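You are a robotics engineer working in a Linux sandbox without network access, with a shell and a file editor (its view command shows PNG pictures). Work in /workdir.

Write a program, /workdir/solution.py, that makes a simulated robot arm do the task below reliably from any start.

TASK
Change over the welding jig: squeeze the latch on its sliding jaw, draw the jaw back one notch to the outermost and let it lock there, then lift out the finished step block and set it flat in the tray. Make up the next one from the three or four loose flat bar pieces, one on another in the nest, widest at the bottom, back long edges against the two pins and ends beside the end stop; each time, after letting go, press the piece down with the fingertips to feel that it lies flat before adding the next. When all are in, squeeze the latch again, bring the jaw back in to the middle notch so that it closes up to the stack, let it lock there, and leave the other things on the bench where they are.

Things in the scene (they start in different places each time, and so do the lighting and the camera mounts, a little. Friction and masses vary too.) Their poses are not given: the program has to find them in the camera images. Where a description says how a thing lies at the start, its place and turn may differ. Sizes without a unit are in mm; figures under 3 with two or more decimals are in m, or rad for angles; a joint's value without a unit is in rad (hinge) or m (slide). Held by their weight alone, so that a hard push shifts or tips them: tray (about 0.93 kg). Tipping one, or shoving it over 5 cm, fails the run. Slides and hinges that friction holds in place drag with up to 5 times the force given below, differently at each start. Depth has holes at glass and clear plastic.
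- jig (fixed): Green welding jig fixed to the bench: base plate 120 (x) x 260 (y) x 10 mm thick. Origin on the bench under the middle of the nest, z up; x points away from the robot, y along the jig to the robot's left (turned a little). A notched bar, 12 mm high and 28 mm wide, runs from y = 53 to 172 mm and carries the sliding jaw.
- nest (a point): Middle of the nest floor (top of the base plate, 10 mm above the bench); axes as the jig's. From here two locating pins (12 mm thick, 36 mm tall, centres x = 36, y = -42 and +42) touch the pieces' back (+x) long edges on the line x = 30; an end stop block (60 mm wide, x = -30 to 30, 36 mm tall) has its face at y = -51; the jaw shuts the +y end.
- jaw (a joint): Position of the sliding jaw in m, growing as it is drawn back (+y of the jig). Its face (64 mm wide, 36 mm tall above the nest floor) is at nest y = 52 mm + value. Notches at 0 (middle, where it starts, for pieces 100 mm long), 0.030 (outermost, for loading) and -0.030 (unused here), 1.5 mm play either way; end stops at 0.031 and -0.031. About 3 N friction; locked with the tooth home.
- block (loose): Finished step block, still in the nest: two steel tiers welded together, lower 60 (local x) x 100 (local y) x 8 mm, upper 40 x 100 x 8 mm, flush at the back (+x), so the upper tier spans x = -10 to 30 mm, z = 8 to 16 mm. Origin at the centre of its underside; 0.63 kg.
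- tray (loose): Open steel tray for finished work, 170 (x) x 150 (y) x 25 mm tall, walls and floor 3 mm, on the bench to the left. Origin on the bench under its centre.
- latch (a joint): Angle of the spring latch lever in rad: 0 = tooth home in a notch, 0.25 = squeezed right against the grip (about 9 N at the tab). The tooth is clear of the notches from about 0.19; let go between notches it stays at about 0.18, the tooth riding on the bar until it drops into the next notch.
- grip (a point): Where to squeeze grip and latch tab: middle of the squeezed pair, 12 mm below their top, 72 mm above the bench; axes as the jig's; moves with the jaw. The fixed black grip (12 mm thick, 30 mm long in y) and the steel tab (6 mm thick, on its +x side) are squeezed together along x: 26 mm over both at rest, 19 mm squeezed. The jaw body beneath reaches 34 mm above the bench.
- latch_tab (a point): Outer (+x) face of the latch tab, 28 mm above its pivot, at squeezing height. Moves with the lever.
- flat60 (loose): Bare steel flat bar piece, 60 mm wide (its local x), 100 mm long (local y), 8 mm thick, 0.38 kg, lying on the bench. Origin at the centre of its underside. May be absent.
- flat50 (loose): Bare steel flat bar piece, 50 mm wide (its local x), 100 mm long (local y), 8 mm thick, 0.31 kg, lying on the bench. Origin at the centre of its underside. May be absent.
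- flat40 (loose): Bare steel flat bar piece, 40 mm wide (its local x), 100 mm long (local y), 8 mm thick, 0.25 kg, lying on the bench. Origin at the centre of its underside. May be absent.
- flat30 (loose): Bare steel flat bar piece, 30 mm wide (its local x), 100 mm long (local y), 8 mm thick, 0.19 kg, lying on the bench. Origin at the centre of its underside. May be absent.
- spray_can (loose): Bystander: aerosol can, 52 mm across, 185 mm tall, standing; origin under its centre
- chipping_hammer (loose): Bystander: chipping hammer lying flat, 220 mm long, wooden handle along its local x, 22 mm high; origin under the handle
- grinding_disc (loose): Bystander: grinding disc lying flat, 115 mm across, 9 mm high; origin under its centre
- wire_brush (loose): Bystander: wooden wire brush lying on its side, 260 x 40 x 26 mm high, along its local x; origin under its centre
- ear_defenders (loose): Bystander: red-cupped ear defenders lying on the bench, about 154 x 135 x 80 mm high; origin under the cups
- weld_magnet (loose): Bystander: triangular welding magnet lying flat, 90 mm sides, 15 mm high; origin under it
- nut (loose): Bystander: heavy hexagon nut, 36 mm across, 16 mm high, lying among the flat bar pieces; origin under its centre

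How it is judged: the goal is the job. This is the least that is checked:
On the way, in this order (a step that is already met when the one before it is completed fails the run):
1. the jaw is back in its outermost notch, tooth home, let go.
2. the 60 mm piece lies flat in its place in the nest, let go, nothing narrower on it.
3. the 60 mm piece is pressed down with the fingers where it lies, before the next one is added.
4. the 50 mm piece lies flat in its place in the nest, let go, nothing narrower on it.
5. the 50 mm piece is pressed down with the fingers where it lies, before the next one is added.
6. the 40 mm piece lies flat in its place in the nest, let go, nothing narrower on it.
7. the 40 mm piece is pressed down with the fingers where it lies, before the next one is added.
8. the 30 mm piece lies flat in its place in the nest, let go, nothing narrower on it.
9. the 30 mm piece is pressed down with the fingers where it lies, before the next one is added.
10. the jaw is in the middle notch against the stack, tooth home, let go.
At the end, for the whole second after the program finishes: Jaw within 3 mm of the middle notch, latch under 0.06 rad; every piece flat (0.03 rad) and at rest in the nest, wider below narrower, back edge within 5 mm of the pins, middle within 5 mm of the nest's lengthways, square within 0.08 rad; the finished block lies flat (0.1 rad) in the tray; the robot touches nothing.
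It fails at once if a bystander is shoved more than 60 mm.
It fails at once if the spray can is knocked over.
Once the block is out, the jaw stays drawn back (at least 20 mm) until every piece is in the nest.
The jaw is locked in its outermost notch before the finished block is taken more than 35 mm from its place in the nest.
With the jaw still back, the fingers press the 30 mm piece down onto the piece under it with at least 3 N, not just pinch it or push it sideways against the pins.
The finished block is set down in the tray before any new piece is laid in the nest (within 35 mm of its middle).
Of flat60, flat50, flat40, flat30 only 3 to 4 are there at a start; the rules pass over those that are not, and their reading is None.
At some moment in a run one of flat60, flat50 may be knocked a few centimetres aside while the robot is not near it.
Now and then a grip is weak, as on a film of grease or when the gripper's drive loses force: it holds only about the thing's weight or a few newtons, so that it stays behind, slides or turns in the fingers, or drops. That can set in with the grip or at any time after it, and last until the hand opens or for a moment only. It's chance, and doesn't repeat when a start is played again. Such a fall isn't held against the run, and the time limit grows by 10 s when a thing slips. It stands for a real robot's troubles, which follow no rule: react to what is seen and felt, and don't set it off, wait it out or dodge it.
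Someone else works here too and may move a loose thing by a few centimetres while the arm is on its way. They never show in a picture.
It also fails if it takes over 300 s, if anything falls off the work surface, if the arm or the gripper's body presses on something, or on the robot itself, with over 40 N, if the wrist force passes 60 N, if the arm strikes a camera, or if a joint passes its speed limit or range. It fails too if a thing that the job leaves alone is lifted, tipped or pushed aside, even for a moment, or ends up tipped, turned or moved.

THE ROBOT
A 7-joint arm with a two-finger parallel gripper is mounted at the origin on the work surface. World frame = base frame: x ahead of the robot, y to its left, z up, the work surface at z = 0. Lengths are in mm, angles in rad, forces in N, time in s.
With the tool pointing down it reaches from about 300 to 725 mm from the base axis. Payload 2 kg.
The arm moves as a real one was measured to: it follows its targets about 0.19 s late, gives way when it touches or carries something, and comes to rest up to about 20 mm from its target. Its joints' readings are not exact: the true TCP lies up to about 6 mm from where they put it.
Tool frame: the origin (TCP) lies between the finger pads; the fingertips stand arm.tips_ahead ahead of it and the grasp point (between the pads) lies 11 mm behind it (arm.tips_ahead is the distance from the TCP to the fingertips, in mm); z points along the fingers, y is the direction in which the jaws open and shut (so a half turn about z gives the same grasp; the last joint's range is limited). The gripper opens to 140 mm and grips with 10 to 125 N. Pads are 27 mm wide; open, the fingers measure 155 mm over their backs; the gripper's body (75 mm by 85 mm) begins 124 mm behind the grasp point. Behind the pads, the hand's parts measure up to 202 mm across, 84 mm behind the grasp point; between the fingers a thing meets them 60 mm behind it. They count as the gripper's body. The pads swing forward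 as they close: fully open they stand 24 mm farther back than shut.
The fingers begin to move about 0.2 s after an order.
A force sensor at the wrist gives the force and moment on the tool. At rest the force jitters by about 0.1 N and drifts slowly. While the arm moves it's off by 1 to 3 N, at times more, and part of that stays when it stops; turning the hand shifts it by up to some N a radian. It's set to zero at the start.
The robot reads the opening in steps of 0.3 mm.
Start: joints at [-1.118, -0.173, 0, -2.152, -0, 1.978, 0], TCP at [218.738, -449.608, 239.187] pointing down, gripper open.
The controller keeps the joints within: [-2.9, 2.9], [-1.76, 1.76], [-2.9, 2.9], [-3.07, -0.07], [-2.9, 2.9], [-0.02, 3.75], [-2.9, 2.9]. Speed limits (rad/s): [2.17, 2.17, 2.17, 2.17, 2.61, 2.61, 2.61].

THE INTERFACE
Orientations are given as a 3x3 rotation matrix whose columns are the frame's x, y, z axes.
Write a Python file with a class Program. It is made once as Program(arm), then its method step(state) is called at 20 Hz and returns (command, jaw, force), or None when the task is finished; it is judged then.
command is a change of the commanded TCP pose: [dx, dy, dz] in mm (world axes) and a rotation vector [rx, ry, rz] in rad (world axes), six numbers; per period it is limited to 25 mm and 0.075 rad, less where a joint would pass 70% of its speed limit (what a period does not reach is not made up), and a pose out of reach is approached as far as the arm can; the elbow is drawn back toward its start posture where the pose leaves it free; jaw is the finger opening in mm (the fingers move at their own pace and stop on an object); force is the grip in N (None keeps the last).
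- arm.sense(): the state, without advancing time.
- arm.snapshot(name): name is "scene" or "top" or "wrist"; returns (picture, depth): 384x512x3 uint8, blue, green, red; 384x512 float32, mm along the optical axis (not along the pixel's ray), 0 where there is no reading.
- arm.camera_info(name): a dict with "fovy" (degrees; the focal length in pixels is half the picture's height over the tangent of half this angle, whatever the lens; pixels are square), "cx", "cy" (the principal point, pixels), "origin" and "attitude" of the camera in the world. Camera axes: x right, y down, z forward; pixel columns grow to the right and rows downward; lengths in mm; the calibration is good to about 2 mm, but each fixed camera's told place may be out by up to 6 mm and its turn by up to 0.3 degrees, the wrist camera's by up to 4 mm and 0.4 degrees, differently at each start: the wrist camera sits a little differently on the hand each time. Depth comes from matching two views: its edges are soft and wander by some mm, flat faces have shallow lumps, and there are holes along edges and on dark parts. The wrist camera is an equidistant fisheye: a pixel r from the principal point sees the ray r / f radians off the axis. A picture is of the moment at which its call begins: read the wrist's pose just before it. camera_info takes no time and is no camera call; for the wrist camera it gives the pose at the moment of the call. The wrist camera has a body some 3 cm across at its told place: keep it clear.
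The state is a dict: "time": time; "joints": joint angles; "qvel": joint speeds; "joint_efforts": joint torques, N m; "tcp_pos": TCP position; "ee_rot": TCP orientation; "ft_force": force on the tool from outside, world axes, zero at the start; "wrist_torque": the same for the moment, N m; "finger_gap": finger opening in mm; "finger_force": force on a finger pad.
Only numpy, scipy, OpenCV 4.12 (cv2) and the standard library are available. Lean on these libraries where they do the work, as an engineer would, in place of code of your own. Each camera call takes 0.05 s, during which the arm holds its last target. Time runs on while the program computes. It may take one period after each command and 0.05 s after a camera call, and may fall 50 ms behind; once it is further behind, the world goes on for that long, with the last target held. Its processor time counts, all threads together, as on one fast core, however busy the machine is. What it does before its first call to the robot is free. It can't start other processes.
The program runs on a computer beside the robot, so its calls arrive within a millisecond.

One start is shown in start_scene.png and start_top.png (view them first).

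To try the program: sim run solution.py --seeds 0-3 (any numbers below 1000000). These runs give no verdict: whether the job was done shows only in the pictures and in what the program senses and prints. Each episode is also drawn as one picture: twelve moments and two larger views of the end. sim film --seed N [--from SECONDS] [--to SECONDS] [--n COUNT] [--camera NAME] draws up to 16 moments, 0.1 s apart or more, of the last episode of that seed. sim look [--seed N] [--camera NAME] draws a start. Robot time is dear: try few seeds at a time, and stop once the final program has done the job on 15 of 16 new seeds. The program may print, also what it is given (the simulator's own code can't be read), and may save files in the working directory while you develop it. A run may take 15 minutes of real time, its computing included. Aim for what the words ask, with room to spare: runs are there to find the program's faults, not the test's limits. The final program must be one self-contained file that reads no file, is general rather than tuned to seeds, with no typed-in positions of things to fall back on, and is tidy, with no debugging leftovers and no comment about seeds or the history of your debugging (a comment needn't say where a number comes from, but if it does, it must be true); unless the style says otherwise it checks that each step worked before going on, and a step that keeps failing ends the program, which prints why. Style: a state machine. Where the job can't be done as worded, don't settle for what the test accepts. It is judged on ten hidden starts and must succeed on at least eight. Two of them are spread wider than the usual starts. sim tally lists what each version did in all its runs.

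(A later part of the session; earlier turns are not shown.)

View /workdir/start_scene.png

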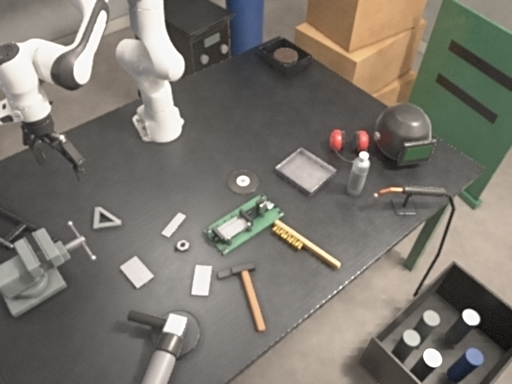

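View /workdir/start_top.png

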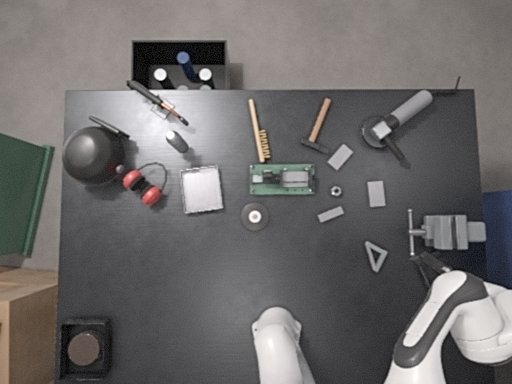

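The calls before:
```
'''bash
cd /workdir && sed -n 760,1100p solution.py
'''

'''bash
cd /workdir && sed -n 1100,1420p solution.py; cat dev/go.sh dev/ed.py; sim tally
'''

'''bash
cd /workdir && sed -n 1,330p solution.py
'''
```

```text
    def step(self, state):
        self.state = state
        if next(self.machine, "finished") == "finished":
            return None
        return self.servo.command(self.state), self.opening, self.grip

    def run(self):
        state, tries, trouble = self.survey, Counter(), None
        while state is not None:
            job = self.part.name if self.part else "jig"
            self.attempt = tries[state, job, self.jaw_goal] = tries[state, job, self.jaw_goal] + 1
            if state != self.inspect and self.attempt > self.MAX_TRIES:
                self.report(f"giving up on {job}: {state.__name__} has been tried {self.MAX_TRIES} times"
                            f" (last fault: {trouble})")
                return
            try:
                state = yield from state()
            except Fault as fault:
                trouble = fault
                self.report(f"{job}, {state.__name__}: {fault}")
                state = self.recover
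        self.report("done")

    def report(self, text):
        print(f"[{self.state['time']:5.1f} s] {text}")

    # ---- states

    def survey(self):
        """Find the jig, the tray and the bars, and map what stands on the bench."""
        self.resume = self.survey
        view = self.top.look()
        self.map.update(view)
        self.jig = spot_jig(view)
        if self.jig is None:
            raise Fault("the jig is not in the top picture")
        cloud = view.cloud(1)
        self.tray = find_tray(cloud[cloud[:, 0] > HeightMap.CORNER[0]], self.jig.to_world(0, 350), 380, 5.0)
        if self.tray is None:
            raise Fault("the tray is not in the top picture")
        spots = [spot for spot in spot_bars(view) if self.jig.to_local(spot)[1] < PLATE_MIDDLE_Y
                 and np.linalg.norm(spot) > REACH[0] - 40 and spot[0] > HeightMap.CORNER[0]]
        middle = np.mean(spots, axis=0) if spots else self.jig.to_world(0, -PLATE_LENGTH)
        spots += yield from self.list_bars(middle, 250.0)
        for spot in spots:
            if len(self.loose) < 4 and all(np.linalg.norm(spot - bar.place) > 40 for bar in self.loose.values()):
                yield from self.list_bars(spot, self.LOOK_HEIGHT + 25)
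        for shift, enough in (((-110, 0), 4), ((110, 0), 4), ((0, -150), 3), ((0, 150), 3)):
            if len(self.loose) < enough:
                yield from self.list_bars(middle + shift, 220.0)
        if len(self.loose) < 3:
            raise Fault(f"only {len(self.loose)} bars found")
        self.report(f"bars found: {sorted(self.loose, reverse=True)}")
        return self.calibrate

    def calibrate(self):
        """Look at the jig twice, half a turn apart: the difference is the camera's mounting error."""
        self.resume = self.calibrate
        self.wrist.mount_shift, self.wrist.mount_turn = np.zeros(3), np.zeros(3)
        lengthways = 9 + 6 * self.attempt       # a slightly different view each time
        shots = []
        for yaw in (self.jig_yaw + np.pi, self.jig_yaw):
            yield from self.travel(self.jig.to_world(0, lengthways), yaw, self.LOOK_HEIGHT + 10, 140.0)
            shots.append(self.wrist.shoot())
        first, second = (View(self.wrist, shot) for shot in shots)
        slope = (second.bench - first.bench) / 2
        self.wrist.mount_turn = second.tool.T @ (-slope[1], slope[0], 0.0)
        frames = [measure_jig(View(self.wrist, shot), self.jig) for shot in shots]
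        if any(frame is None for frame in frames):
            raise Fault("the jig's plate and pins cannot be made out")
        shift = (frames[0].origin - frames[1].origin) / 2
        self.wrist.mount_shift = second.tool.T @ np.r_[shift, 0.0]
        self.jig = Frame(frames[1].origin + shift, frames[1].yaw)

        view = View(self.wrist, shots[1])
        self.map.update(view)
        self.bench_z = self.jig_bench_z = view.bench_at(self.jig.origin)
        latch = find_latch(view, self.jig)
        if latch is None:
            raise Fault("the latch cannot be made out")
        self.latch_start, self.latch_rest_width = latch
        self.block = Part("block", BLOCK_WIDTH, BLOCK_THICKNESS, BLOCK_WEIGHT, self.jig.origin, self.jig_yaw)
        return self.move_jaw

    def move_jaw(self):
        """Squeeze the latch, slide the jaw to its goal notch and let go."""
        self.resume = self.check_jaw
        self.bench_z = self.jig_bench_z
        place = self.jig.to_world(*self.latch_start + ((LATCH_SQUEEZED - LATCH_AT_REST) / 2, self.jaw_value))
        yield from self.travel(place, self.jig_yaw, LATCH_TOP + 30, 54.0)
        tips = SQUEEZE_HEIGHT - 8 + self.arm.tips_ahead
        yield from self.glide([self.told(np.r_[place, tips])], speed=60, limit=10)
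        yield from self.settle(1.5)
        yield from self.squeeze(LATCH_SQUEEZED, self.LATCH_GRIP, 54.0)
        yield from self.drag((self.jaw_goal - self.jaw_value) * self.jig_axis(1))
        yield from self.release(48.0)
        return self.check_jaw

    def check_jaw(self):
        """See from above that the jaw is at its goal notch and the latch has sprung back."""
        self.resume = self.check_jaw
        yield from self.travel(self.jig.to_world(0, 15 + self.jaw_goal), self.jig_yaw, self.LOOK_HEIGHT + 10, 120.0)
        view = self.look()
        latch = find_latch(view, self.jig)
        if latch is None:
            raise Fault("the latch cannot be made out")
        self.jaw_value = latch[0][1] - self.latch_start[1]
        home = latch[1] > self.latch_rest_width - 2.5
        self.report(f"jaw at {self.jaw_value:.1f} mm, latch {'home' if home else 'not home'}")
        if not home or abs(self.jaw_value - self.jaw_goal) > 5:
            return self.move_jaw
        self.jaw_value = self.jaw_goal
        if self.jaw_goal == OUTER_NOTCH:
            return self.next_part
        if self.stack_intact(view):
            return None
        self.unstack()
        self.jaw_goal = OUTER_NOTCH
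        return self.move_jaw

    def next_part(self):
        """The block first, then the widest loose bar, then the jaw."""
        yield
        if self.block_done and not self.loose:
            self.part, self.jaw_goal = None, MIDDLE_NOTCH
            return self.move_jaw
        self.part = self.loose[max(self.loose)] if self.block_done else self.block
        return self.inspect

    def inspect(self):
        """Look at the current part and decide what it still needs."""
        self.resume = self.inspect
        part = self.part
        view = yield from self.locate(part)
        if part is self.block:
            if not self.in_tray(view, part.face):
                return self.pick
            self.report("the block lies flat in the tray")
            self.block_done = True
            return self.next_part
        if not (self.seated(part) and self.stack_intact(view, part)):
            part.pressed = False
            return self.pick
        if not part.pressed:
            return self.press
        gap, lengthways, skew = self.seat_errors(part)
        self.report(f"{part.name} is in: {gap:.1f} mm from the pins, {lengthways:.1f} mm along, {skew:.3f} rad askew")
        self.stack.append(self.loose.pop(part.width))
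        return self.next_part

    def pick(self):
        """Take the current part, across its width if there is room, and lift it."""
        part, face = self.part, self.part.face
        grasp = plan_grasp(part.surroundings, self.map.tall_points(), face, part.width, part.thickness)
        if grasp is None:
            return self.slide
        yaw = self.hand_yaw(grasp.yaw, grasp.place)
        self.opening = grasp.opening
        tips = max(face.centre[2] + 30, self.map.highest([grasp.place], 70) - 15, grasp.level + 42)
        above = self.tcp_for(grasp, tips, grasp.opening)
        over = np.r_[above[:2], max(above[2], self.servo.position[2] - 15)]
        yield from self.glide([over], yaw, 130)
        yield from self.glide([above], speed=130, lean=grasp.lean)
        yield from self.settle(2.0)
        view = self.wrist.look()
        if not still_there(view, face, part is self.block) or grasp.finger_clearance(surroundings(view, face)) < 0:
            raise Fault("things have moved since the last look")
        tips = yield from self.reach_down(grasp)
        yield from self.squeeze(grasp.span, self.PART_GRIP, grasp.opening)
        self.held_span, self.servo.payload = grasp.span, part.weight
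        self.held_depth = tips - grasp.underside + self.arm.tips_ahead - pad_retreat(grasp.span)
        if face.tilt > 0.07:
            yield from self.glide([self.servo.position + (12 + 40 * face.tilt) * UP], speed=50)
            yield from self.glide([self.servo.position], lean=(0.0, 0.0))
        if grasp.span != part.width or abs(grasp.offset) > self.MAX_HOLD_OFFSET:
            return self.set_aside
        yield from self.leave_nest()
        return self.to_tray if part is self.block else self.to_nest

    def slide(self):
        """Pull a part that leaves the fingers no room into the open, by pressing on its top."""
        part, face = self.part, self.part.face
        way = plan_slide(part.surroundings, self.map.tall_points(), face, part.width, part.thickness)
        if way is None:
            raise Fault("no room for the fingers and no free way to slide the part")
        self.opening = 0.0
        yield from self.wait(0.7)
        top = self.told(face.centre + self.arm.tips_ahead * UP)
        yield from self.glide([np.r_[top[:2], self.servo.position[2] - 15], top + 9 * UP], speed=70, limit=10)
        yield from self.settle(2.0)
        if not (yield from self.feel(-UP, 15.0)):
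            raise Fault("the fingertips found no part to slide")
        yield from self.drag(SLIDE * way, -1.5 * self.PRESS_FORCE * UP)
        yield from self.glide([self.servo.position + 20 * UP], speed=60)
        return self.inspect

    def to_tray(self):
        """Carry the block to the tray and set it down on the floor."""
        yield from self.carry(self.tray.origin, self.tray_yaw(), TRAY_RIM + 14)
        view = self.wrist.look()
        offset = self.check_hold(view)
        self.bench_z = view.bench_at(self.tray.origin)
        self.update_tray(view)
        yaw = self.tray_yaw()
        place = self.tray.origin - offset * heading(yaw)
        yield from self.glide([np.r_[place, self.servo.position[2]]], yaw, 100)
        yield from self.glide([self.told(np.r_[place, TRAY_FLOOR + 8 + self.held_depth])], speed=45, limit=9)
        yield from self.wait(0.2)
        if not (yield from self.feel(-UP, 16.0, force=5.0)):
            raise Fault("the block did not come down on anything")
        yield from self.let_go()
        return self.inspect

    def to_nest(self):
        """Bring the bar in through the front of the nest, feel for the end stop and pins, let go."""
        part, floor = self.part, self.stack_top
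        yield from self.carry(self.gate(15), self.jig_yaw, self.entry_height)
        self.bench_z = self.jig_bench_z
        view = self.wrist.look()
        if not self.stack_intact(view):
            self.resume = self.review_stack
            raise Fault("the nest is not as it was left")
        offset = self.check_hold(view)

        def pose(gap, lengthways, underside):
            place = self.jig.to_world(PIN_LINE_X - gap - part.width / 2, lengthways + offset)
            return self.told(np.r_[place, underside + self.held_depth])

        hover = max(floor, NOTCHED_BAR_TOP) + 4.5
        yield from self.glide([pose(100, 15, self.entry_height), pose(17, 13, self.entry_height)], speed=110, limit=12)
        yield from self.glide([pose(13, 4, hover + 2), pose(4, 2, hover)], speed=35, limit=10)
        yield from self.settle(2.0)
        if not (yield from self.feel(-self.jig_axis(1), 11.0)):
            raise Fault("the end stop was not felt")
        yield from self.glide([self.servo.position + self.jig_axis(1)], speed=10)
        if not (yield from self.feel(self.jig_axis(0), 11.0)):
            raise Fault("the pins were not felt")
        self.servo.load = 1.5 * self.jig_axis(0)
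        if not (yield from self.feel(-UP, hover - floor + 6, force=4.0)):
            raise Fault("the bar did not come down on anything")
        proud = self.state["tcp_pos"][2] - pose(0, 0, floor)[2]
        if abs(proud) > 3.5:
            raise Fault(f"the bar came to rest {proud:+.1f} mm from its seat")
        yield from self.let_go()
        return self.press

    def press(self):
        """Press the bar down with the shut fingertips and feel that it is at its flat height."""
        part = self.part
        self.bench_z = self.jig_bench_z
        middle = self.jig.to_world(PIN_LINE_X - part.width / 2, 0)
        flat = self.told(np.r_[middle, self.stack_top + BAR_THICKNESS + self.arm.tips_ahead])
        above, here = flat + 7 * UP, self.servo.position
        yield from self.glide([np.r_[here[:2], max(above[2], here[2])], above], self.jig_yaw, 70)
        self.opening = 0.0
        yield from self.wait(0.55)
        if not (yield from self.feel(-UP, 13.0, speed=12.0)):
            raise Fault("the fingertips found no bar to press")
        force = -(yield from self.push(-self.PRESS_FORCE * UP, 1.2))[2]
        proud = self.state["tcp_pos"][2] - flat[2]
        yield from self.glide([self.servo.position + 14 * UP], speed=50)
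        self.report(f"{part.name} pressed with {force:.1f} N, {proud:+.1f} mm from its flat height")
        if abs(proud) > 3.0 or force < 0.6 * self.PRESS_FORCE:
            raise Fault("the bar does not feel flat")
        part.pressed = True
        return self.inspect

    def review_stack(self):
        """Look into the nest; if the stack is disturbed, its top bar has to be laid again."""
        yield from self.travel(self.jig.origin, self.jig_yaw, self.LOOK_HEIGHT, 120.0)
        if self.stack and not self.stack_intact(self.look()):
            self.unstack()
        return self.next_part

    def set_aside(self):
        """Lay the held part on free bench, to be taken again from there."""
        others = [bar.place for bar in self.loose.values() if bar is not self.part]
        place = self.map.free_place(self.servo.position[:2], others)
        yield from self.leave_nest()
        yield from self.carry(place, self.hand_yaw(self.servo.yaw, place), 40.0)
        height = self.servo.position[2] - self.told(np.zeros(3))[2]
        yield from self.feel(-UP, height, force=3.0, speed=22.0)
        yield from self.feel(-UP, 25.0, force=4.0, speed=15.0)
        yield from self.let_go()
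        return self.resume

    def recover(self):
        """Stop, put down anything still held, and come up clear."""
        self.stop()
        was_held, self.held_span = self.held_span is not None, None
        yield from self.wait(0.3)
        gap, gripping = self.state["finger_gap"], self.state["finger_force"] > 3
        if was_held and gripping and gap > 3:
            self.held_span = gap + self.FINGER_GIVE * self.state["finger_force"]
            yield from self.glide([self.servo.position + 4 * UP], lean=(0.0, 0.0), speed=30)
            return self.set_aside
        if gripping and gap > 3:
            yield from self.release(gap + (16 if self.part else 32))
        upward = rotation([*self.servo.lean, 0.0]) @ UP
        yield from self.glide([self.servo.position + 30 * upward], speed=100, limit=35)
        yield from self.glide([self.servo.position + 10 * UP], speed=100, lean=(0.0, 0.0), limit=35)
        self.servo.payload = 0.0
        return self.resume

    # ---- places and heights

    @property
    def jig_yaw(self):
        """Hand yaw for work on the jig: fingers across it, camera on the jaw's side."""
        return self.jig.yaw - np.pi / 2

    @property
    def stack_top(self):
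        return PLATE_TOP + BAR_THICKNESS * len(self.stack)

    @property
    def entry_height(self):
        """Underside of a part on its way into or out of the nest."""
        return max(self.stack_top + 11, NOTCHED_BAR_TOP + 10)

    def jig_axis(self, index):
        return np.r_[turn(self.jig.yaw)[:, index], 0.0]

    def gate(self, lengthways):
        """A place on the lane in front of the jig."""
        return within_reach(self.jig.to_world(self.GATE_X, lengthways))

    def told(self, point):
        """The arm's own coordinates of a point whose z is counted from the bench."""
        return point + (self.bench_z + (self.touch_offset or 0.0)) * UP

    def tcp_for(self, grasp, tip_height, gap):
        return self.told(grasp.point_at(tip_height + self.arm.tips_ahead - pad_retreat(gap)))

    def hand_yaw(self, yaw, place):
        """Of the two hand yaws for a grasp, the one nearer the jig's that the last joint allows."""
        yaw = self.jig_yaw + wrap(yaw - self.jig_yaw)
        return yaw + np.pi if azimuth(place) - yaw > 2.6 else yaw

    def tray_yaw(self):
        """Hand yaw square to the tray: the nearer one, unless tall things are close to the hand."""
```

```text
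        """Hand yaw square to the tray: the nearer one, unless tall things are close to the hand."""
        def merit(yaw):
            pose = Grasp(self.tray.origin, yaw, TRAY_FLOOR, BLOCK_WIDTH, BLOCK_WIDTH + 14)
            return min(pose.body_clearance(self.map.tall_points()), 25) - 5 * abs(yaw - self.jig_yaw)

        return max((self.hand_yaw(self.tray.yaw + extra, self.tray.origin) for extra in (0, np.pi / 2)), key=merit)

    # ---- looking and judging

    def look(self):
        view = self.wrist.look()
        self.map.update(view)
        return view

    def list_bars(self, place, height):
        """Note the bars lying on the bench around a place; return where some need a closer look."""
        yaw = azimuth(place)
        yield from self.travel(place + 0.24 * height * heading(yaw), yaw, height, 140.0)
        doubtful = []
        for face in find_faces(self.look(), place, 450):
            centre, width = face.centre[:2], bar_size(face)
            on_jig = (np.abs(self.jig.to_local(centre) - (0, PLATE_MIDDLE_Y)) < (PLATE_WIDTH / 2, PLATE_LENGTH / 2)).all()
            if (on_jig or abs(face.centre[2] - BAR_THICKNESS) > 3 or face.tilt > 0.15
                    or any(np.linalg.norm(bar.place - centre) < 25 for bar in self.loose.values())):
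                continue
            if abs(face.width - width) > 3:
                doubtful.append(centre)
            else:
                self.loose[width] = Part(f"flat{width}", width, BAR_THICKNESS, BAR_WEIGHT_PER_WIDTH * width,
                                         centre, face.yaw)
        return doubtful

    def find_part(self, view, part):
        faces = find_faces(view, part.place, 400)
        if part is self.block:
            faces = [block_from_face(view, face) for face in faces if face.centre[2] > 12]
        else:
            faces = [face for face in faces if bar_size(face) == part.width
                     and np.abs(self.tray.to_local(face.centre)).max() > min(TRAY_SIZE) / 2]
        return min(filter(None, faces), key=lambda face: np.linalg.norm(face.centre[:2] - part.place), default=None)

    def locate(self, part):
        """Get a close look at a part from straight above, searching around its last place if need be."""
        search = [((0, 0), 0, 90), ((0, 0), np.pi / 2, 20), ((-90, 0), 0, 90), ((90, 0), 0, 90)]
        shift, extra_turn, extra_height = (0, 0), 0, 0
        for _ in range(len(search) + 4):
            yaw = self.hand_yaw(part.yaw + extra_turn, part.place + shift)
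            yield from self.travel(part.place + shift, yaw, self.LOOK_HEIGHT + extra_height, 130.0)
            view = self.look()
            face = self.find_part(view, part)
            if face is None:
                if not search:
                    break
                shift, extra_turn, extra_height = search.pop(0)
                continue
            part.place, part.yaw, part.face = face.centre[:2], face.yaw, face
            if extra_height < 50 and np.linalg.norm(view.tcp[:2] - within_reach(part.place)) < 40:
                part.surroundings = surroundings(view, face)
                self.bench_z = view.bench_at(part.place)
                return view
            shift, extra_turn, extra_height = (0, 0), 0, 0
        raise Fault("the part cannot be found")

    def seat_errors(self, part):
        """Gap to the pins, place along the nest and skew of a bar."""
        x, y = self.jig.to_local(part.face.centre)
        return PIN_LINE_X - x - part.width / 2, y, wrap(part.face.yaw - self.jig_yaw)

    def seated(self, part):
        gap, lengthways, skew = self.seat_errors(part)
        return (abs(gap) < 3.0 and -6.0 < lengthways < 2.0 and abs(skew) < 0.05 and part.face.tilt < 0.06
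                and abs(part.face.centre[2] - self.stack_top - BAR_THICKNESS) < 2.5)

    def stack_intact(self, view, *on_top):
        return stack_misfit(view, self.jig, [bar.width for bar in (*self.stack, *on_top)]) < self.MAX_MISFIT

    def unstack(self):
        bar = self.stack.pop()
        bar.pressed = False
        self.loose[bar.width] = bar
        self.report(f"the stack has been disturbed: going back to {bar.name}")

    def update_tray(self, view):
        tray = find_tray(view.cloud(), self.tray.origin, 80, 3.0)
        if tray is None:
            raise Fault("the tray cannot be made out")
        self.tray = tray

    def in_tray(self, view, face):
        if (face.tilt > 0.06 or abs(face.centre[2] - TRAY_FLOOR - BLOCK_THICKNESS) > 3
                or np.linalg.norm(face.centre[:2] - self.tray.origin) > 130):
            return False
        self.update_tray(view)
        return (np.abs(self.tray.to_local(face.centre)) < np.divide(TRAY_SIZE, 2) - 25).all()

    def check_hold(self, view):
        """Make sure that the part sits level in the fingers; return its offset along the tool's x."""
        pose = held_pose(view, 6.0 if self.part is self.block else self.part.width / 2 - 6)
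        if pose is None:
            raise Fault("the part cannot be seen in the fingers")
        offset, tilt = pose
        if tilt > 0.07 or abs(offset) > self.MAX_HOLD_OFFSET:
            raise Fault(f"the part sits badly in the fingers ({offset:.0f} mm off centre, {tilt:.2f} rad)")
        return offset

    # ---- moving

    def tick(self):
        """Let one period pass; notice at once if the held part is lost."""
        yield
        if self.held_span is not None:
            self.part.place, self.part.yaw = self.state["tcp_pos"][:2].copy(), self.servo.yaw
            if self.state["finger_gap"] < self.held_span - self.FINGER_GIVE * self.grip - 2.5:
                raise Fault("the part slipped in the fingers")

    def wait(self, seconds):
        for _ in range(round(seconds / PERIOD)):
            yield from self.tick()

    def stop(self):
        """Stay where the hand is now, pushing on nothing; a rising hand is not pulled back down."""
        servo, here = self.servo, self.state["tcp_pos"]
        servo.yaw = servo.trail[0][5]
        servo.anchor(np.r_[here[:2], max(here[2], servo.position[2] + 3)])
        servo.load, servo.integral, servo.tracking = np.zeros(3), np.zeros(6), True

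    def settle(self, tolerance, longest=1.5):
        """Wait until the hand is within `tolerance` of its reference, or has had time to get there."""
        yield from self.wait(0.2)
        for _ in range(round(longest / PERIOD)):
            distance, angle = np.linalg.norm(self.servo.error.reshape(2, 3), axis=1)
            if distance < tolerance and angle < 0.012 * tolerance:
                return
            yield from self.tick()

    def glide(self, waypoints, yaw=None, speed=250.0, lean=None, limit=BUMP_FORCE):
        """Follow a polyline with rounded corners; a force above `limit` is a fault."""
        servo = self.servo
        corners = np.vstack([servo.position, waypoints])
        reached = np.r_[0, np.cumsum(np.linalg.norm(np.diff(corners, axis=0), axis=1) + 1e-6)]
        turning = np.r_[servo.lean if lean is None else lean, servo.yaw if yaw is None else yaw] - servo.pose[3:]
        swing = azimuth(corners[-1]) - azimuth(corners[0])
        duration = max(reached[-1] / speed, abs(turning[2]) / 1.15, abs(turning[2] - swing) / 1.3,
                       np.linalg.norm(turning[:2]) / 0.4)
        count = int(duration / PERIOD) + 1
        shares = np.linspace(0, 1, count + 1)
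        poses = np.c_[np.array([np.interp(shares * reached[-1], reached, axis) for axis in corners.T]).T,
                      servo.pose[3:] + np.outer(shares, turning)]
        ramp = int(np.clip(max(reached[-1] / 2.2, 75 * np.linalg.norm(turning)) / count, 1, 5))
        poses = ndimage.uniform_filter1d(np.pad(poses, ((ramp, ramp), (0, 0)), "edge"), 2 * ramp + 1, 0, mode="nearest")
        calm = self.state["ft_force"].copy()
        for pose in poses[1:]:
            servo.position, servo.lean, servo.yaw = pose[:3], pose[3:5], pose[5]
            yield from self.tick()
            force = np.linalg.norm(self.state["ft_force"] - calm)
            if force > limit:
                raise Fault(f"bumped into something ({force:.0f} N)")

    def rise_to(self, height, speed):
        z = self.told(height * UP)[2]
        if z > self.servo.position[2] + 2:
            yield from self.glide([np.r_[self.servo.position[:2], z]], speed=speed)

    def travel(self, place, yaw, height, opening):
        """Take the empty hand to a place over whatever is on the way; open it only when it is clear."""
        place, here = within_reach(place), self.servo.position[:2]
        height = max(height, self.map.highest([place], 80) + 5, self.map.highest([place], 105) - 30)
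        safe = self.map.highest([here, place], 95) + 28
        if np.linalg.norm(here - place) < 10 and abs(yaw - self.servo.yaw) < 0.1:
            safe = min(safe, height)
        yield from self.rise_to(safe, 200)
        self.opening = opening
        waypoints = [self.told(np.r_[place, z]) for z in sorted({height, max(height, safe)}, reverse=True)]
        yield from self.glide(waypoints, yaw)
        yield from self.settle(4.0)
        for _ in range(round(0.8 / PERIOD)):
            if abs(self.state["finger_gap"] - opening) > 2:
                yield from self.tick()

    def carry(self, place, yaw, underside):
        """Carry the held part low, by the way that passes over the least, round the jig if need be."""
        here = self.servo.position[:2]
        routes = [[here, place]] + [[here, self.gate(y), place] for y in (-150, 215)]

        def height(route):
            return max(underside, self.map.highest(route, 68) + 14, self.map.highest(route, 92) - 40)

        route = min(routes, key=lambda r: height(r) + 0.1 * np.linalg.norm(np.diff(r, axis=0), axis=1).sum())
        yield from self.rise_to(height(route) + self.held_depth, 80)
        yield from self.wait(0.15)
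        yield from self.glide([np.r_[corner, self.servo.position[2]] for corner in route[1:]], yaw, 200)
        yield from self.settle(4.0)

    def leave_nest(self):
        """If the held part is square in the nest, lift it off the pins and take it out through the front."""
        x, y = self.jig.to_local(self.servo.position)
        if abs(x) > 45 or abs(y) > 22 or abs(self.servo.yaw - self.jig_yaw) > 0.12:
            return
        start = self.servo.position
        yield from self.glide([start + 2 * UP, start + 5 * UP - 3 * self.jig_axis(0)], speed=20)
        yield from self.rise_to(self.entry_height + self.held_depth, 80)
        yield from self.wait(0.15)
        corners = self.jig.to_world(x - 10, y + 3), self.jig.to_world(x - 35, y + 12), self.gate(y + 14)
        yield from self.glide([np.r_[corner, self.servo.position[2]] for corner in corners], speed=100)

    # ---- touching

    def feel(self, direction, distance, force=2.5, speed=9.0):
        """Creep along a direction until something pushes back; False if nothing does."""
        servo = self.servo
        start, self.calm = self.state["tcp_pos"].copy(), self.state["ft_force"].copy()
        integral, touching = servo.integral.copy(), False
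        for _ in range(round((distance / speed + 1.5) / PERIOD)):
            servo.position = servo.position + speed * PERIOD * direction
            yield from self.tick()
            touching = (self.calm - self.state["ft_force"]) @ direction > force
            if touching or (self.state["tcp_pos"] - start) @ direction > distance:
                break
        servo.anchor(servo.position + ((self.state["tcp_pos"] - servo.position) @ direction) * direction)
        servo.integral = integral
        return touching

    def push(self, force, seconds):
        """Push with a steady force on what `feel` has just met; return the force reached."""
        servo = self.servo
        servo.tracking, servo.load = False, 0.7 * force
        for _ in range(round(seconds / PERIOD)):
            yield from self.tick()
            servo.load = servo.load + np.clip(0.15 * (force - self.calm + self.state["ft_force"]), -0.6, 0.6)
        servo.tracking, servo.load = True, np.zeros(3)
        return self.calm - self.state["ft_force"]

    def reach_down(self, grasp):
        """Lower the open fingers beside a part; return the height of their tips once shut.

        On the bench or the nest floor they first touch down, which also corrects the arm's height.
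        """
        tips = grasp.level + 1.0
        on_plate = (not self.stack and abs(grasp.level - PLATE_TOP) < 1.5
                    and np.abs(self.jig.to_local(grasp.place)).max() < 10)
        if not grasp.lean.any() and (abs(grasp.level) < 1.5 or on_plate):
            touch = self.tcp_for(grasp, PLATE_TOP if on_plate else 0.0, grasp.opening)
            doubt = 8.0 if self.touch_offset is None else 4.0
            yield from self.glide([touch + (doubt + 3) * UP], speed=45, limit=8)
            yield from self.wait(0.2)
            if not (yield from self.feel(-UP, 2 * doubt + 5)):
                raise Fault("the fingertips did not find the surface")
            miss = self.state["tcp_pos"][2] - touch[2]
            if abs(miss) > doubt:
                raise Fault(f"the fingertips landed {miss:.1f} mm from the surface")
            self.touch_offset = (self.touch_offset or 0.0) + miss
            yield from self.glide([self.tcp_for(grasp, tips, grasp.span)], speed=15)
        else:
            yield from self.glide([self.tcp_for(grasp, tips + 12, grasp.span)], speed=45, limit=8)
            yield from self.settle(1.5)
            yield from self.glide([self.tcp_for(grasp, tips, grasp.span)], speed=15, limit=8)
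        yield from self.settle(0.8, 0.8)
        return tips

    def squeeze(self, span, force, opening):
        """Close the fingers gently, letting the hand give way; grip again if the grip feels weak."""
        self.servo.tracking, self.grip = False, force
        for attempt in range(3):
            if attempt:
                self.report(f"weak grip ({self.state['finger_force']:.0f} N), gripping again")
                self.opening = opening
                yield from self.wait(0.6)
            while self.opening > span - 12 and self.state["finger_force"] < 15:
                self.opening -= 3.0
                yield from self.tick()
            yield from self.wait(0.15)
            self.opening = 0.0
            yield from self.wait(0.5)
            if self.state["finger_force"] > 0.6 * force or self.state["finger_gap"] < span / 2:
                break
        self.servo.anchor(self.state["tcp_pos"])
        self.servo.tracking = True
        gap, felt = self.state["finger_gap"], self.state["finger_force"]
        if felt < 0.6 * force or not -2.5 < gap + self.FINGER_GIVE * felt - span < 3.5:
            raise Fault(f"the fingers closed to {gap:.1f} mm with {felt:.0f} N on something {span:.0f} mm wide")

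    def release(self, opening):
        self.held_span, self.opening, self.servo.tracking = None, opening, False
        yield from self.wait(0.2)
        self.servo.payload = 0.0
        yield from self.wait(0.3)
        self.servo.tracking = True

    def let_go(self):
        """Take the load off, then open just enough to clear the part."""
        self.servo.load = np.zeros(3)
        yield from self.wait(0.15)
        yield from self.release(self.held_span + 14)

    def drag(self, shift, bearing=(0.0, 0.0, 0.0)):
        """Move by `shift` against unknown friction, pressing with `bearing`, then take the load off."""
        servo = self.servo
        start, calm = self.state["tcp_pos"].copy(), self.state["ft_force"].copy()
        distance = np.linalg.norm(shift)
        direction = shift / max(distance, 1e-6)
        lead = load = 0.0
        for _ in range(round(10 / PERIOD)):
            done = (self.state["tcp_pos"] - start) @ direction
            pull = (calm - self.state["ft_force"]) @ direction
            goal = distance + self.FINGER_GIVE * max(pull, 0.0)
            if done > goal - 0.2 or pull > 30:
                break
            lead = min(lead + np.clip(2.0 * (goal - lead), 4, 18) * PERIOD, done + 6, goal + 0.8)
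            servo.position = start + lead * direction
            load = max(load + 1.2 * PERIOD * (servo.error[:3] @ direction), 0.0)
            servo.load = load * direction + bearing
            yield from self.tick()
        servo.anchor(self.state["tcp_pos"])
        servo.integral = np.zeros(6)
        for share in (0.5, 0.25, 0.0):
            servo.load = share * load * direction
            yield from self.wait(0.1)
        yield from self.wait(0.2)
cd /workdir; cat dev/part1.py dev/part2.py > solution.py; cat solution.py dev/hook.py > dev/logged.py; sim run dev/logged.py --seeds $1
class Ed:
    def __init__(s,f): s.f=f; s.s=open(f).read()
    def __call__(s,a,b):
        assert s.s.count(a)==1,(s.s.count(a),a)
        s.s=s.s.replace(a,b); open(s.f,'w').write(s.s)
    def between(s,a,b,t):
        i=s.s.index(a); j=s.s.index(b,i); s.s=s.s[:i]+t+s.s[j:]; open(s.f,'w').write(s.s)
P=Ed('/workdir/dev/part1.py'); R=Ed('/workdir/dev/part2.py')
versions 1-3: 8 runs
version 4, dev/logged.py: 1 runs, on seeds 0; peak wrist force 7 N, highest fall 0 mm, largest shift of a thing to be left alone 0 mm
version 5, dev/logged.py: 1 runs, on seeds 0; peak wrist force 12 N, highest fall 0 mm, largest shift of a thing to be left alone 0 mm
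version 6, dev/logged.py: 5 runs, on seeds 0-4; peak wrist force 13 N, highest fall 2 mm, largest shift of a thing to be left alone 10 mm
version 7, dev/logged.py: 4 runs, on seeds 0,5-7; peak wrist force 14 N, highest fall 0 mm, largest shift of a thing to be left alone 0 mm
version 8, dev/dropped_8.py: 1 runs, on seeds 8; peak wrist force 12 N, highest fall 8 mm, largest shift of a thing to be left alone 0 mm
version 9, dev/dropped_9.py: 1 runs, on seeds 9; peak wrist force 16 N, highest fall 9 mm, largest shift of a thing to be left alone 0 mm
version 10, dev/dropped_2.py: 1 runs, on seeds 2; peak wrist force 13 N, highest fall 5 mm, largest shift of a thing to be left alone 0 mm
version 11, dev/dropped_4.py: 1 runs, on seeds 4; peak wrist force 10 N, highest fall 10 mm, largest shift of a thing to be left alone 0 mm
version 12, dev/probe0.py: 30 runs, on seeds 100-129; peak wrist force 0 N, highest fall 0 mm, largest shift of a thing to be left alone 0 mm
version 13, dev/dropped_2.py: 1 runs, on seeds 2; peak wrist force 23 N, highest fall 38 mm, largest shift of a thing to be left alone 3 mm
version 14, dev/dropped_2.py: 1 runs, on seeds 2; peak wrist force 10 N, highest fall 0 mm, largest shift of a thing to be left alone 0 mm
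version 15, dev/dropped_2.py: 1 runs, on seeds 2; peak wrist force 26 N, highest fall 5 mm, largest shift of a thing to be left alone 2 mm
The program as it stands hasn't run.
```

```text
"""Change over the welding jig: jaw back, block to the tray, stack the bars, jaw in.

Lengths are in mm, angles in rad, forces in N.  The file has three parts:
perception, the arm servo, and the state machine (class Program).
"""
from collections import Counter, deque
from dataclasses import dataclass, field, replace
from itertools import product

import cv2
import numpy as np
from scipy import ndimage, stats
from scipy.spatial.transform import Rotation

cv2.setNumThreads(1)

PERIOD = 0.05
UP = np.array([0.0, 0.0, 1.0])

# Parts and jig.  Jig coordinates are counted from the middle of the nest.
BAR_WIDTHS = (60, 50, 40, 30)
BAR_LENGTH, BAR_THICKNESS = 100.0, 8.0
BLOCK_WIDTH, BLOCK_TOP_WIDTH, BLOCK_THICKNESS = 60, 40, 16.0
BLOCK_WEIGHT, BAR_WEIGHT_PER_WIDTH = 6.2, 0.062
PLATE_WIDTH, PLATE_LENGTH, PLATE_TOP = 120.0, 260.0, 10.0
PLATE_MIDDLE_Y = 53.0
PINS, PIN_TOP = np.array([[36.0, -42.0], [36.0, 42.0]]), 46.0
PIN_LINE_X = 30.0
NOTCHED_BAR_TOP = 22.0
LATCH_TOP, SQUEEZE_HEIGHT = 84.0, 72.0
LATCH_AT_REST, LATCH_SQUEEZED = 26.0, 19.0
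OUTER_NOTCH, MIDDLE_NOTCH = 30.0, 0.0
TRAY_SIZE, TRAY_FLOOR, TRAY_RIM = (170.0, 150.0), 3.0, 25.0

# Hand and arm.
PAD_HALF_WIDTH, FINGER_THICKNESS = 13.5, 7.5
CAMERA_SIDE = 83.0          # of the wrist camera from the tool's axis
REACH = (310.0, 720.0)
MAX_LEAN = 0.5              # of the hand, to take a leaning part
SLIDE = 22.0                # how far a hemmed-in part is pulled into the open


# ------------------------------------------------------------------ geometry

def heading(yaw):
    return np.array([np.cos(yaw), np.sin(yaw)])


def turn(yaw):
    """2x2 rotation; `points @ turn(yaw)` expresses points in the turned frame."""
    c, s = np.cos(yaw), np.sin(yaw)
    return np.array([[c, -s], [s, c]])


def wrap(angle, period=np.pi):
    return (angle + period / 2) % period - period / 2


def azimuth(place):
    return np.arctan2(place[1], place[0])


def within_reach(place):
    return place * np.clip(np.linalg.norm(place), *REACH) / np.linalg.norm(place)


def rotation(vector):
    return Rotation.from_rotvec(vector).as_matrix()


def tool_attitude(yaw, lean):
    """The tool pointing down with its x axis at `yaw`, then tipped by the level rotation vector `lean`."""
    c, s = np.cos(yaw), np.sin(yaw)
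    return rotation([*lean, 0.0]) @ [[c, s, 0.0], [s, -c, 0.0], [0.0, 0.0, -1.0]]


def pad_retreat(gap):
    """How far the pads stand back from their shut position (they swing on 100 mm links)."""
    return 99.9 - np.sqrt(100.0 ** 2 - (gap / 2 - 5.0) ** 2)


def fit_plane(points, bands):
    """Coefficients of z = a x + b y + c, refitted to the points within each band in turn."""
    points = points.astype(float)
    design = np.c_[points[:, :2], np.ones(len(points))]
    keep = np.ones(len(points), bool)
    for band in (*bands, np.inf):
        plane = np.linalg.lstsq(design[keep], points[keep, 2], rcond=None)[0]
        keep = np.abs(design @ plane - points[:, 2]) < band
    return plane


def fit_rectangle(outline):
    """Centre, direction of the long side and (length, width) of a partly ragged outline."""
    centre, size, angle = cv2.minAreaRect(outline.astype(np.float32))
    centre, half, yaw = np.array(centre), np.array(size) / 2, np.radians(angle)
    if half[0] < half[1]:
        half, yaw = half[::-1].copy(), yaw + np.pi / 2
    for band in (6.0, 4.0, 2.5, 2.0):
        local = (outline - centre) @ turn(yaw)
        rows, misses = [np.eye(5) * 0.1], [np.zeros(5)]
        for axis in (0, 1):
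            across, along = local[:, axis], local[:, 1 - axis]
            on = (np.abs(np.abs(across) - half[axis]) < band) & (np.abs(along) < half[1 - axis] - 4)
            side = np.sign(across[on])
            row = np.zeros((len(side), 5))
            row[:, axis], row[:, 2 + axis], row[:, 4] = 1.0, side, along[on] * (2 * axis - 1)
            rows.append(row)
            misses.append(across[on] - side * half[axis])
        change = np.linalg.lstsq(np.vstack(rows), np.concatenate(misses), rcond=None)[0]
        centre, half, yaw = centre + turn(yaw) @ change[:2], half + change[2:4], yaw + change[4]
    return centre, yaw, 2 * half


def disc(diameter):
    return cv2.getStructuringElement(cv2.MORPH_ELLIPSE, (diameter, diameter))


def gradient(image):
    """Size of the change per pixel."""
    return cv2.magnitude(cv2.Sobel(image, cv2.CV_32F, 1, 0), cv2.Sobel(image, cv2.CV_32F, 0, 1)) / 8


def outline_pixels(mask):
    """Rows and columns of the outer contours of a mask."""
    contours, _ = cv2.findContours(mask.astype(np.uint8), cv2.RETR_EXTERNAL, cv2.CHAIN_APPROX_NONE)
    pixels = np.vstack(contours)[:, 0]
    return pixels[:, 1], pixels[:, 0]


@dataclass
class Frame:
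    """A place and a turn on the bench."""
    origin: np.ndarray
    yaw: float

    def to_world(self, x, y):
        return self.origin + turn(self.yaw) @ (x, y)

    def to_local(self, points):
        return (points[..., :2] - self.origin) @ turn(self.yaw)


@dataclass
class Face:
    """A rectangular top face: centre (z above the bench), turn of its long side, size, slope."""
    centre: np.ndarray
    yaw: float
    width: float
    slope: np.ndarray

    @property
    def tilt(self):
        return np.arctan(np.linalg.norm(self.slope))

    def height_at(self, xy):
        return self.centre[2] + (xy - self.centre[:2]) @ self.slope


# ---------------------------------------------------------------- perception

class Camera:
    """Pixel rays of one camera and, for the wrist, the correction of its told mounting."""

    def __init__(self, arm, name):
        self.arm, self.name = arm, name
        self.on_wrist = name == "wrist"
        info = arm.camera_info(name)
        self.focal = 192.0 / np.tan(np.radians(info["fovy"]) / 2)
        self.principal = np.array([info["cx"], info["cy"]])
        rows, columns = np.mgrid[:384, :512]
        offsets = (np.dstack([columns, rows]) - self.principal) / self.focal
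        if self.on_wrist:
            angle = np.linalg.norm(offsets, axis=2, keepdims=True) + 1e-9
            offsets *= np.tan(angle) / angle
        self.rays = np.dstack([offsets, np.ones(rows.shape)]).astype(np.float32)
        self.mount_shift, self.mount_turn = np.zeros(3), np.zeros(3)

    def shoot(self):
        state, info = self.arm.sense(), self.arm.camera_info(self.name)
        return (state, info, *self.arm.snapshot(self.name))

    def look(self):
        return View(self, self.shoot())


class View:
    """One picture as a point cloud whose z is the height above the bench."""

    def __init__(self, camera, shot):
        state, info, self.picture, depth = shot
        self.camera = camera
        self.tcp, self.tool = state["tcp_pos"], state["ee_rot"]
        self.origin = info["origin"] + self.tool @ camera.mount_shift
        self.attitude = rotation(self.tool @ camera.mount_turn) @ info["attitude"]
        self.rays = cv2.transform(camera.rays, self.attitude)

        known = (depth > 0).astype(np.float32)
        weight = cv2.blur(known, (5, 5))
        depth = np.where(depth > 0, depth, cv2.blur(depth, (5, 5)) / np.maximum(weight, 1e-3))
        depth = cv2.medianBlur(depth.astype(np.float32), 3)
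        self.points = self.rays * depth[..., None] + self.origin.astype(np.float32)
        self.valid = (weight > 0.7) | ((known > 0) & (weight > 0.4))
        self.in_tool = self.measured = None
        if camera.on_wrist:
            self.in_tool = cv2.transform(self.points - self.tcp.astype(np.float32), self.tool.T)
            self.measured = self.valid.copy()
            x, y, z = np.abs(self.in_tool[..., 0]), np.abs(self.in_tool[..., 1]), self.in_tool[..., 2]
            holding = state["finger_force"] > 3
            pads = (x < (95 if holding else 25)) & (y < state["finger_gap"] / 2 + 20) & (z < 18)
            hand = self.valid & (pads | ((x < 60) & (y < 120) & (z < -22)))
            self.valid &= cv2.dilate(hand.astype(np.uint8), disc(9)) == 0

        sample = self.points[::4, ::4][self.valid[::4, ::4]]
        sample = sample[np.abs(sample[:, 2]) < 25]
        sample = sample[np.abs(sample[:, 2] - np.percentile(sample[:, 2], 30)) < 7]
        self.bench = fit_plane(sample, (4.0, 2.5) if camera.on_wrist else (8.0, 6.0))
        self.points[..., 2] -= self.bench_at(self.points[..., :2]).astype(np.float32)
        self.height = self.points[..., 2]
        blue, green, red = cv2.split(cv2.GaussianBlur(self.picture, (3, 3), 0).astype(np.float32))
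        self.gray = (blue + green + red) / 3
        tint = (green - np.maximum(blue, red)) / (self.gray + 20)
        self.green = tint > max(np.median(tint[::4, ::4]) + 0.055, 0.025)

    def bench_at(self, xy):
        """Height of the bench in the arm's own coordinates."""
        return xy[..., 0] * self.bench[0] + xy[..., 1] * self.bench[1] + self.bench[2]

    def on_plane(self, pixels, plane):
        """Where the rays of these pixels meet a plane given above the bench."""
        a, b, c = np.add(plane, self.bench)
        normal, rays = np.array([-a, -b, 1.0]), self.rays[pixels]
        return (self.origin + rays * ((c - self.origin @ normal) / (rays @ normal))[:, None])[:, :2]

    def height_seen_toward(self, xy, height):
        """Height of whatever the wrist camera sees toward these points; NaN where hidden."""
        local = (np.c_[xy, height + self.bench_at(xy)] - self.origin) @ self.attitude
        radius = np.linalg.norm(local[:, :2], axis=1) + 1e-9
        scale = self.camera.focal * np.arctan2(radius, local[:, 2]) / radius
        columns, rows = (local[:, :2] * scale[:, None] + self.camera.principal).T
        seen = np.where(self.valid, self.height, np.float32(np.nan))
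        return ndimage.map_coordinates(seen, [rows, columns], order=0, cval=np.nan)

    def cloud(self, step=2):
        return self.points[::step, ::step][self.valid[::step, ::step]]


def spot_jig(view):
    """The jig's rough frame from its green plate in the top camera's picture, or None."""
    green = view.valid & view.green & (np.abs(view.height - PLATE_TOP) < 14)
    green = cv2.morphologyEx(green.astype(np.uint8), cv2.MORPH_OPEN, disc(3)) > 0
    if green.sum() < 200:
        return None
    points = view.on_plane(green, (0, 0, PLATE_TOP))
    points = points[np.linalg.norm(points - np.median(points, axis=0), axis=1) < 0.75 * PLATE_LENGTH]
    centre, size, angle = cv2.minAreaRect(points.astype(np.float32))
    if abs(min(size) - PLATE_WIDTH) > 30 or abs(max(size) - PLATE_LENGTH) > 60:
        return None
    yaw = wrap(np.radians(angle) + (np.pi / 2 if size[0] > size[1] else 0.0))
    return Frame(centre - turn(yaw) @ (0, PLATE_MIDDLE_Y), yaw)


def measure_jig(view, jig):
    """Refine the jig's frame: its turn from the plate's long edges, its place from the pins."""
    plate = view.valid & view.green & (np.abs(view.height - PLATE_TOP) < 7)
    x, y = jig.to_local(view.on_plane(plate, (0, 0, PLATE_TOP))).T
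    middles = []
    for station in np.arange(-70.0, 180.0, 4.0):
        strip = x[(np.abs(y - station) < 1.5) & (np.abs(x) < PLATE_WIDTH)]
        if len(strip) > 20 and abs(np.ptp(strip) - PLATE_WIDTH) < 4:
            middles.append((station, (strip.min() + strip.max()) / 2))
    if len(middles) < 15:
        return None
    stations, middles = np.array(middles).T
    slope, offset = stats.theilslopes(middles, stations, method="joint")[:2]
    jig = Frame(jig.to_world(offset, 0), jig.yaw - np.arctan(slope))

    tops = jig.to_local(view.on_plane(view.valid & (np.abs(view.height - PIN_TOP) < 3.0), (0, 0, PIN_TOP)))
    row = tops[np.abs(tops[:, 0] - PINS[0, 0] - 2) < 4, 1]
    shift = max(np.arange(-35, 35), key=lambda s: min(np.sum(np.abs(row - y - s) < 5) for y in PINS[:, 1]))
    misses = []
    for pin in PINS:
        centre = pin + (0, shift)
        for _ in range(4):
            on_pin = tops[np.linalg.norm(tops - centre, axis=1) < 8]
            if len(on_pin) < 25:
                return None
            centre = on_pin.mean(axis=0)
        misses.append(centre - pin)
    if np.linalg.norm(misses[0] - misses[1]) > 4:
        return None
    return Frame(jig.to_world(*np.mean(misses, axis=0)), jig.yaw)


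def find_latch(view, jig):
    """Middle (jig x, y) of the grip and tab seen from above, and their width over both, or None."""
    local = jig.to_local(view.points)
    top = (view.valid & (np.abs(view.height - LATCH_TOP) < 9)
           & (np.abs(local - (0, 120)) < (50, 70)).all(axis=2))
    if top.sum() < 200:
        return None
    x, y = jig.to_local(view.on_plane(top, (0, 0, LATCH_TOP))).T
    inner, outer = np.percentile(x, (1.5, 98.5))
    on_grip = x < inner + 9
    return np.array([(inner + outer) / 2, np.percentile(y[on_grip], (4, 96)).mean()]), outer - inner


def find_faces(view, near, radius):
    """All bar-sized rectangular steel faces, flat or leaning, within `radius` of a place."""
    height = cv2.GaussianBlur(view.height, (0, 0), 1.0)
    pixel = (view.origin[2] - 20) / view.camera.focal
    steepness = gradient(height) / pixel
    even_shade = gradient(np.log(view.gray + 10)) < 0.07
    usable = view.valid & ~(view.green & (height < PLATE_TOP + 4)) & (height > 3.0) & (height < 95)
    faces = []
    # Flat faces, then leaning ones, then ones that only their brightness sets apart from a neighbour.
    for smooth, darkest in ((steepness < 0.45, 0.4), (steepness < 1.1, 0.4), ((steepness < 1.3) & even_shade, 0.75)):
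        smooth = (usable & smooth).astype(np.uint8)
        inset = cv2.distanceTransform(cv2.morphologyEx(smooth, cv2.MORPH_CLOSE, disc(3)), cv2.DIST_L2, 3)
        count, labels, boxes, _ = cv2.connectedComponentsWithStats((inset * pixel > 6).astype(np.uint8))
        for label in range(1, count):
            left, top, columns, rows, area = boxes[label]
            if not 200 < area * pixel ** 2 < 9000:
                continue
            margin = int(45 / pixel)
            window = np.s_[max(top - margin, 0):top + rows + margin, max(left - margin, 0):left + columns + margin]
            core = labels[window] == label
            place = np.median(view.points[window][core][:, :2], axis=0)
            if np.linalg.norm(place - near) > radius or any(np.linalg.norm(place - f.centre[:2]) < 8 for f in faces):
                continue
```

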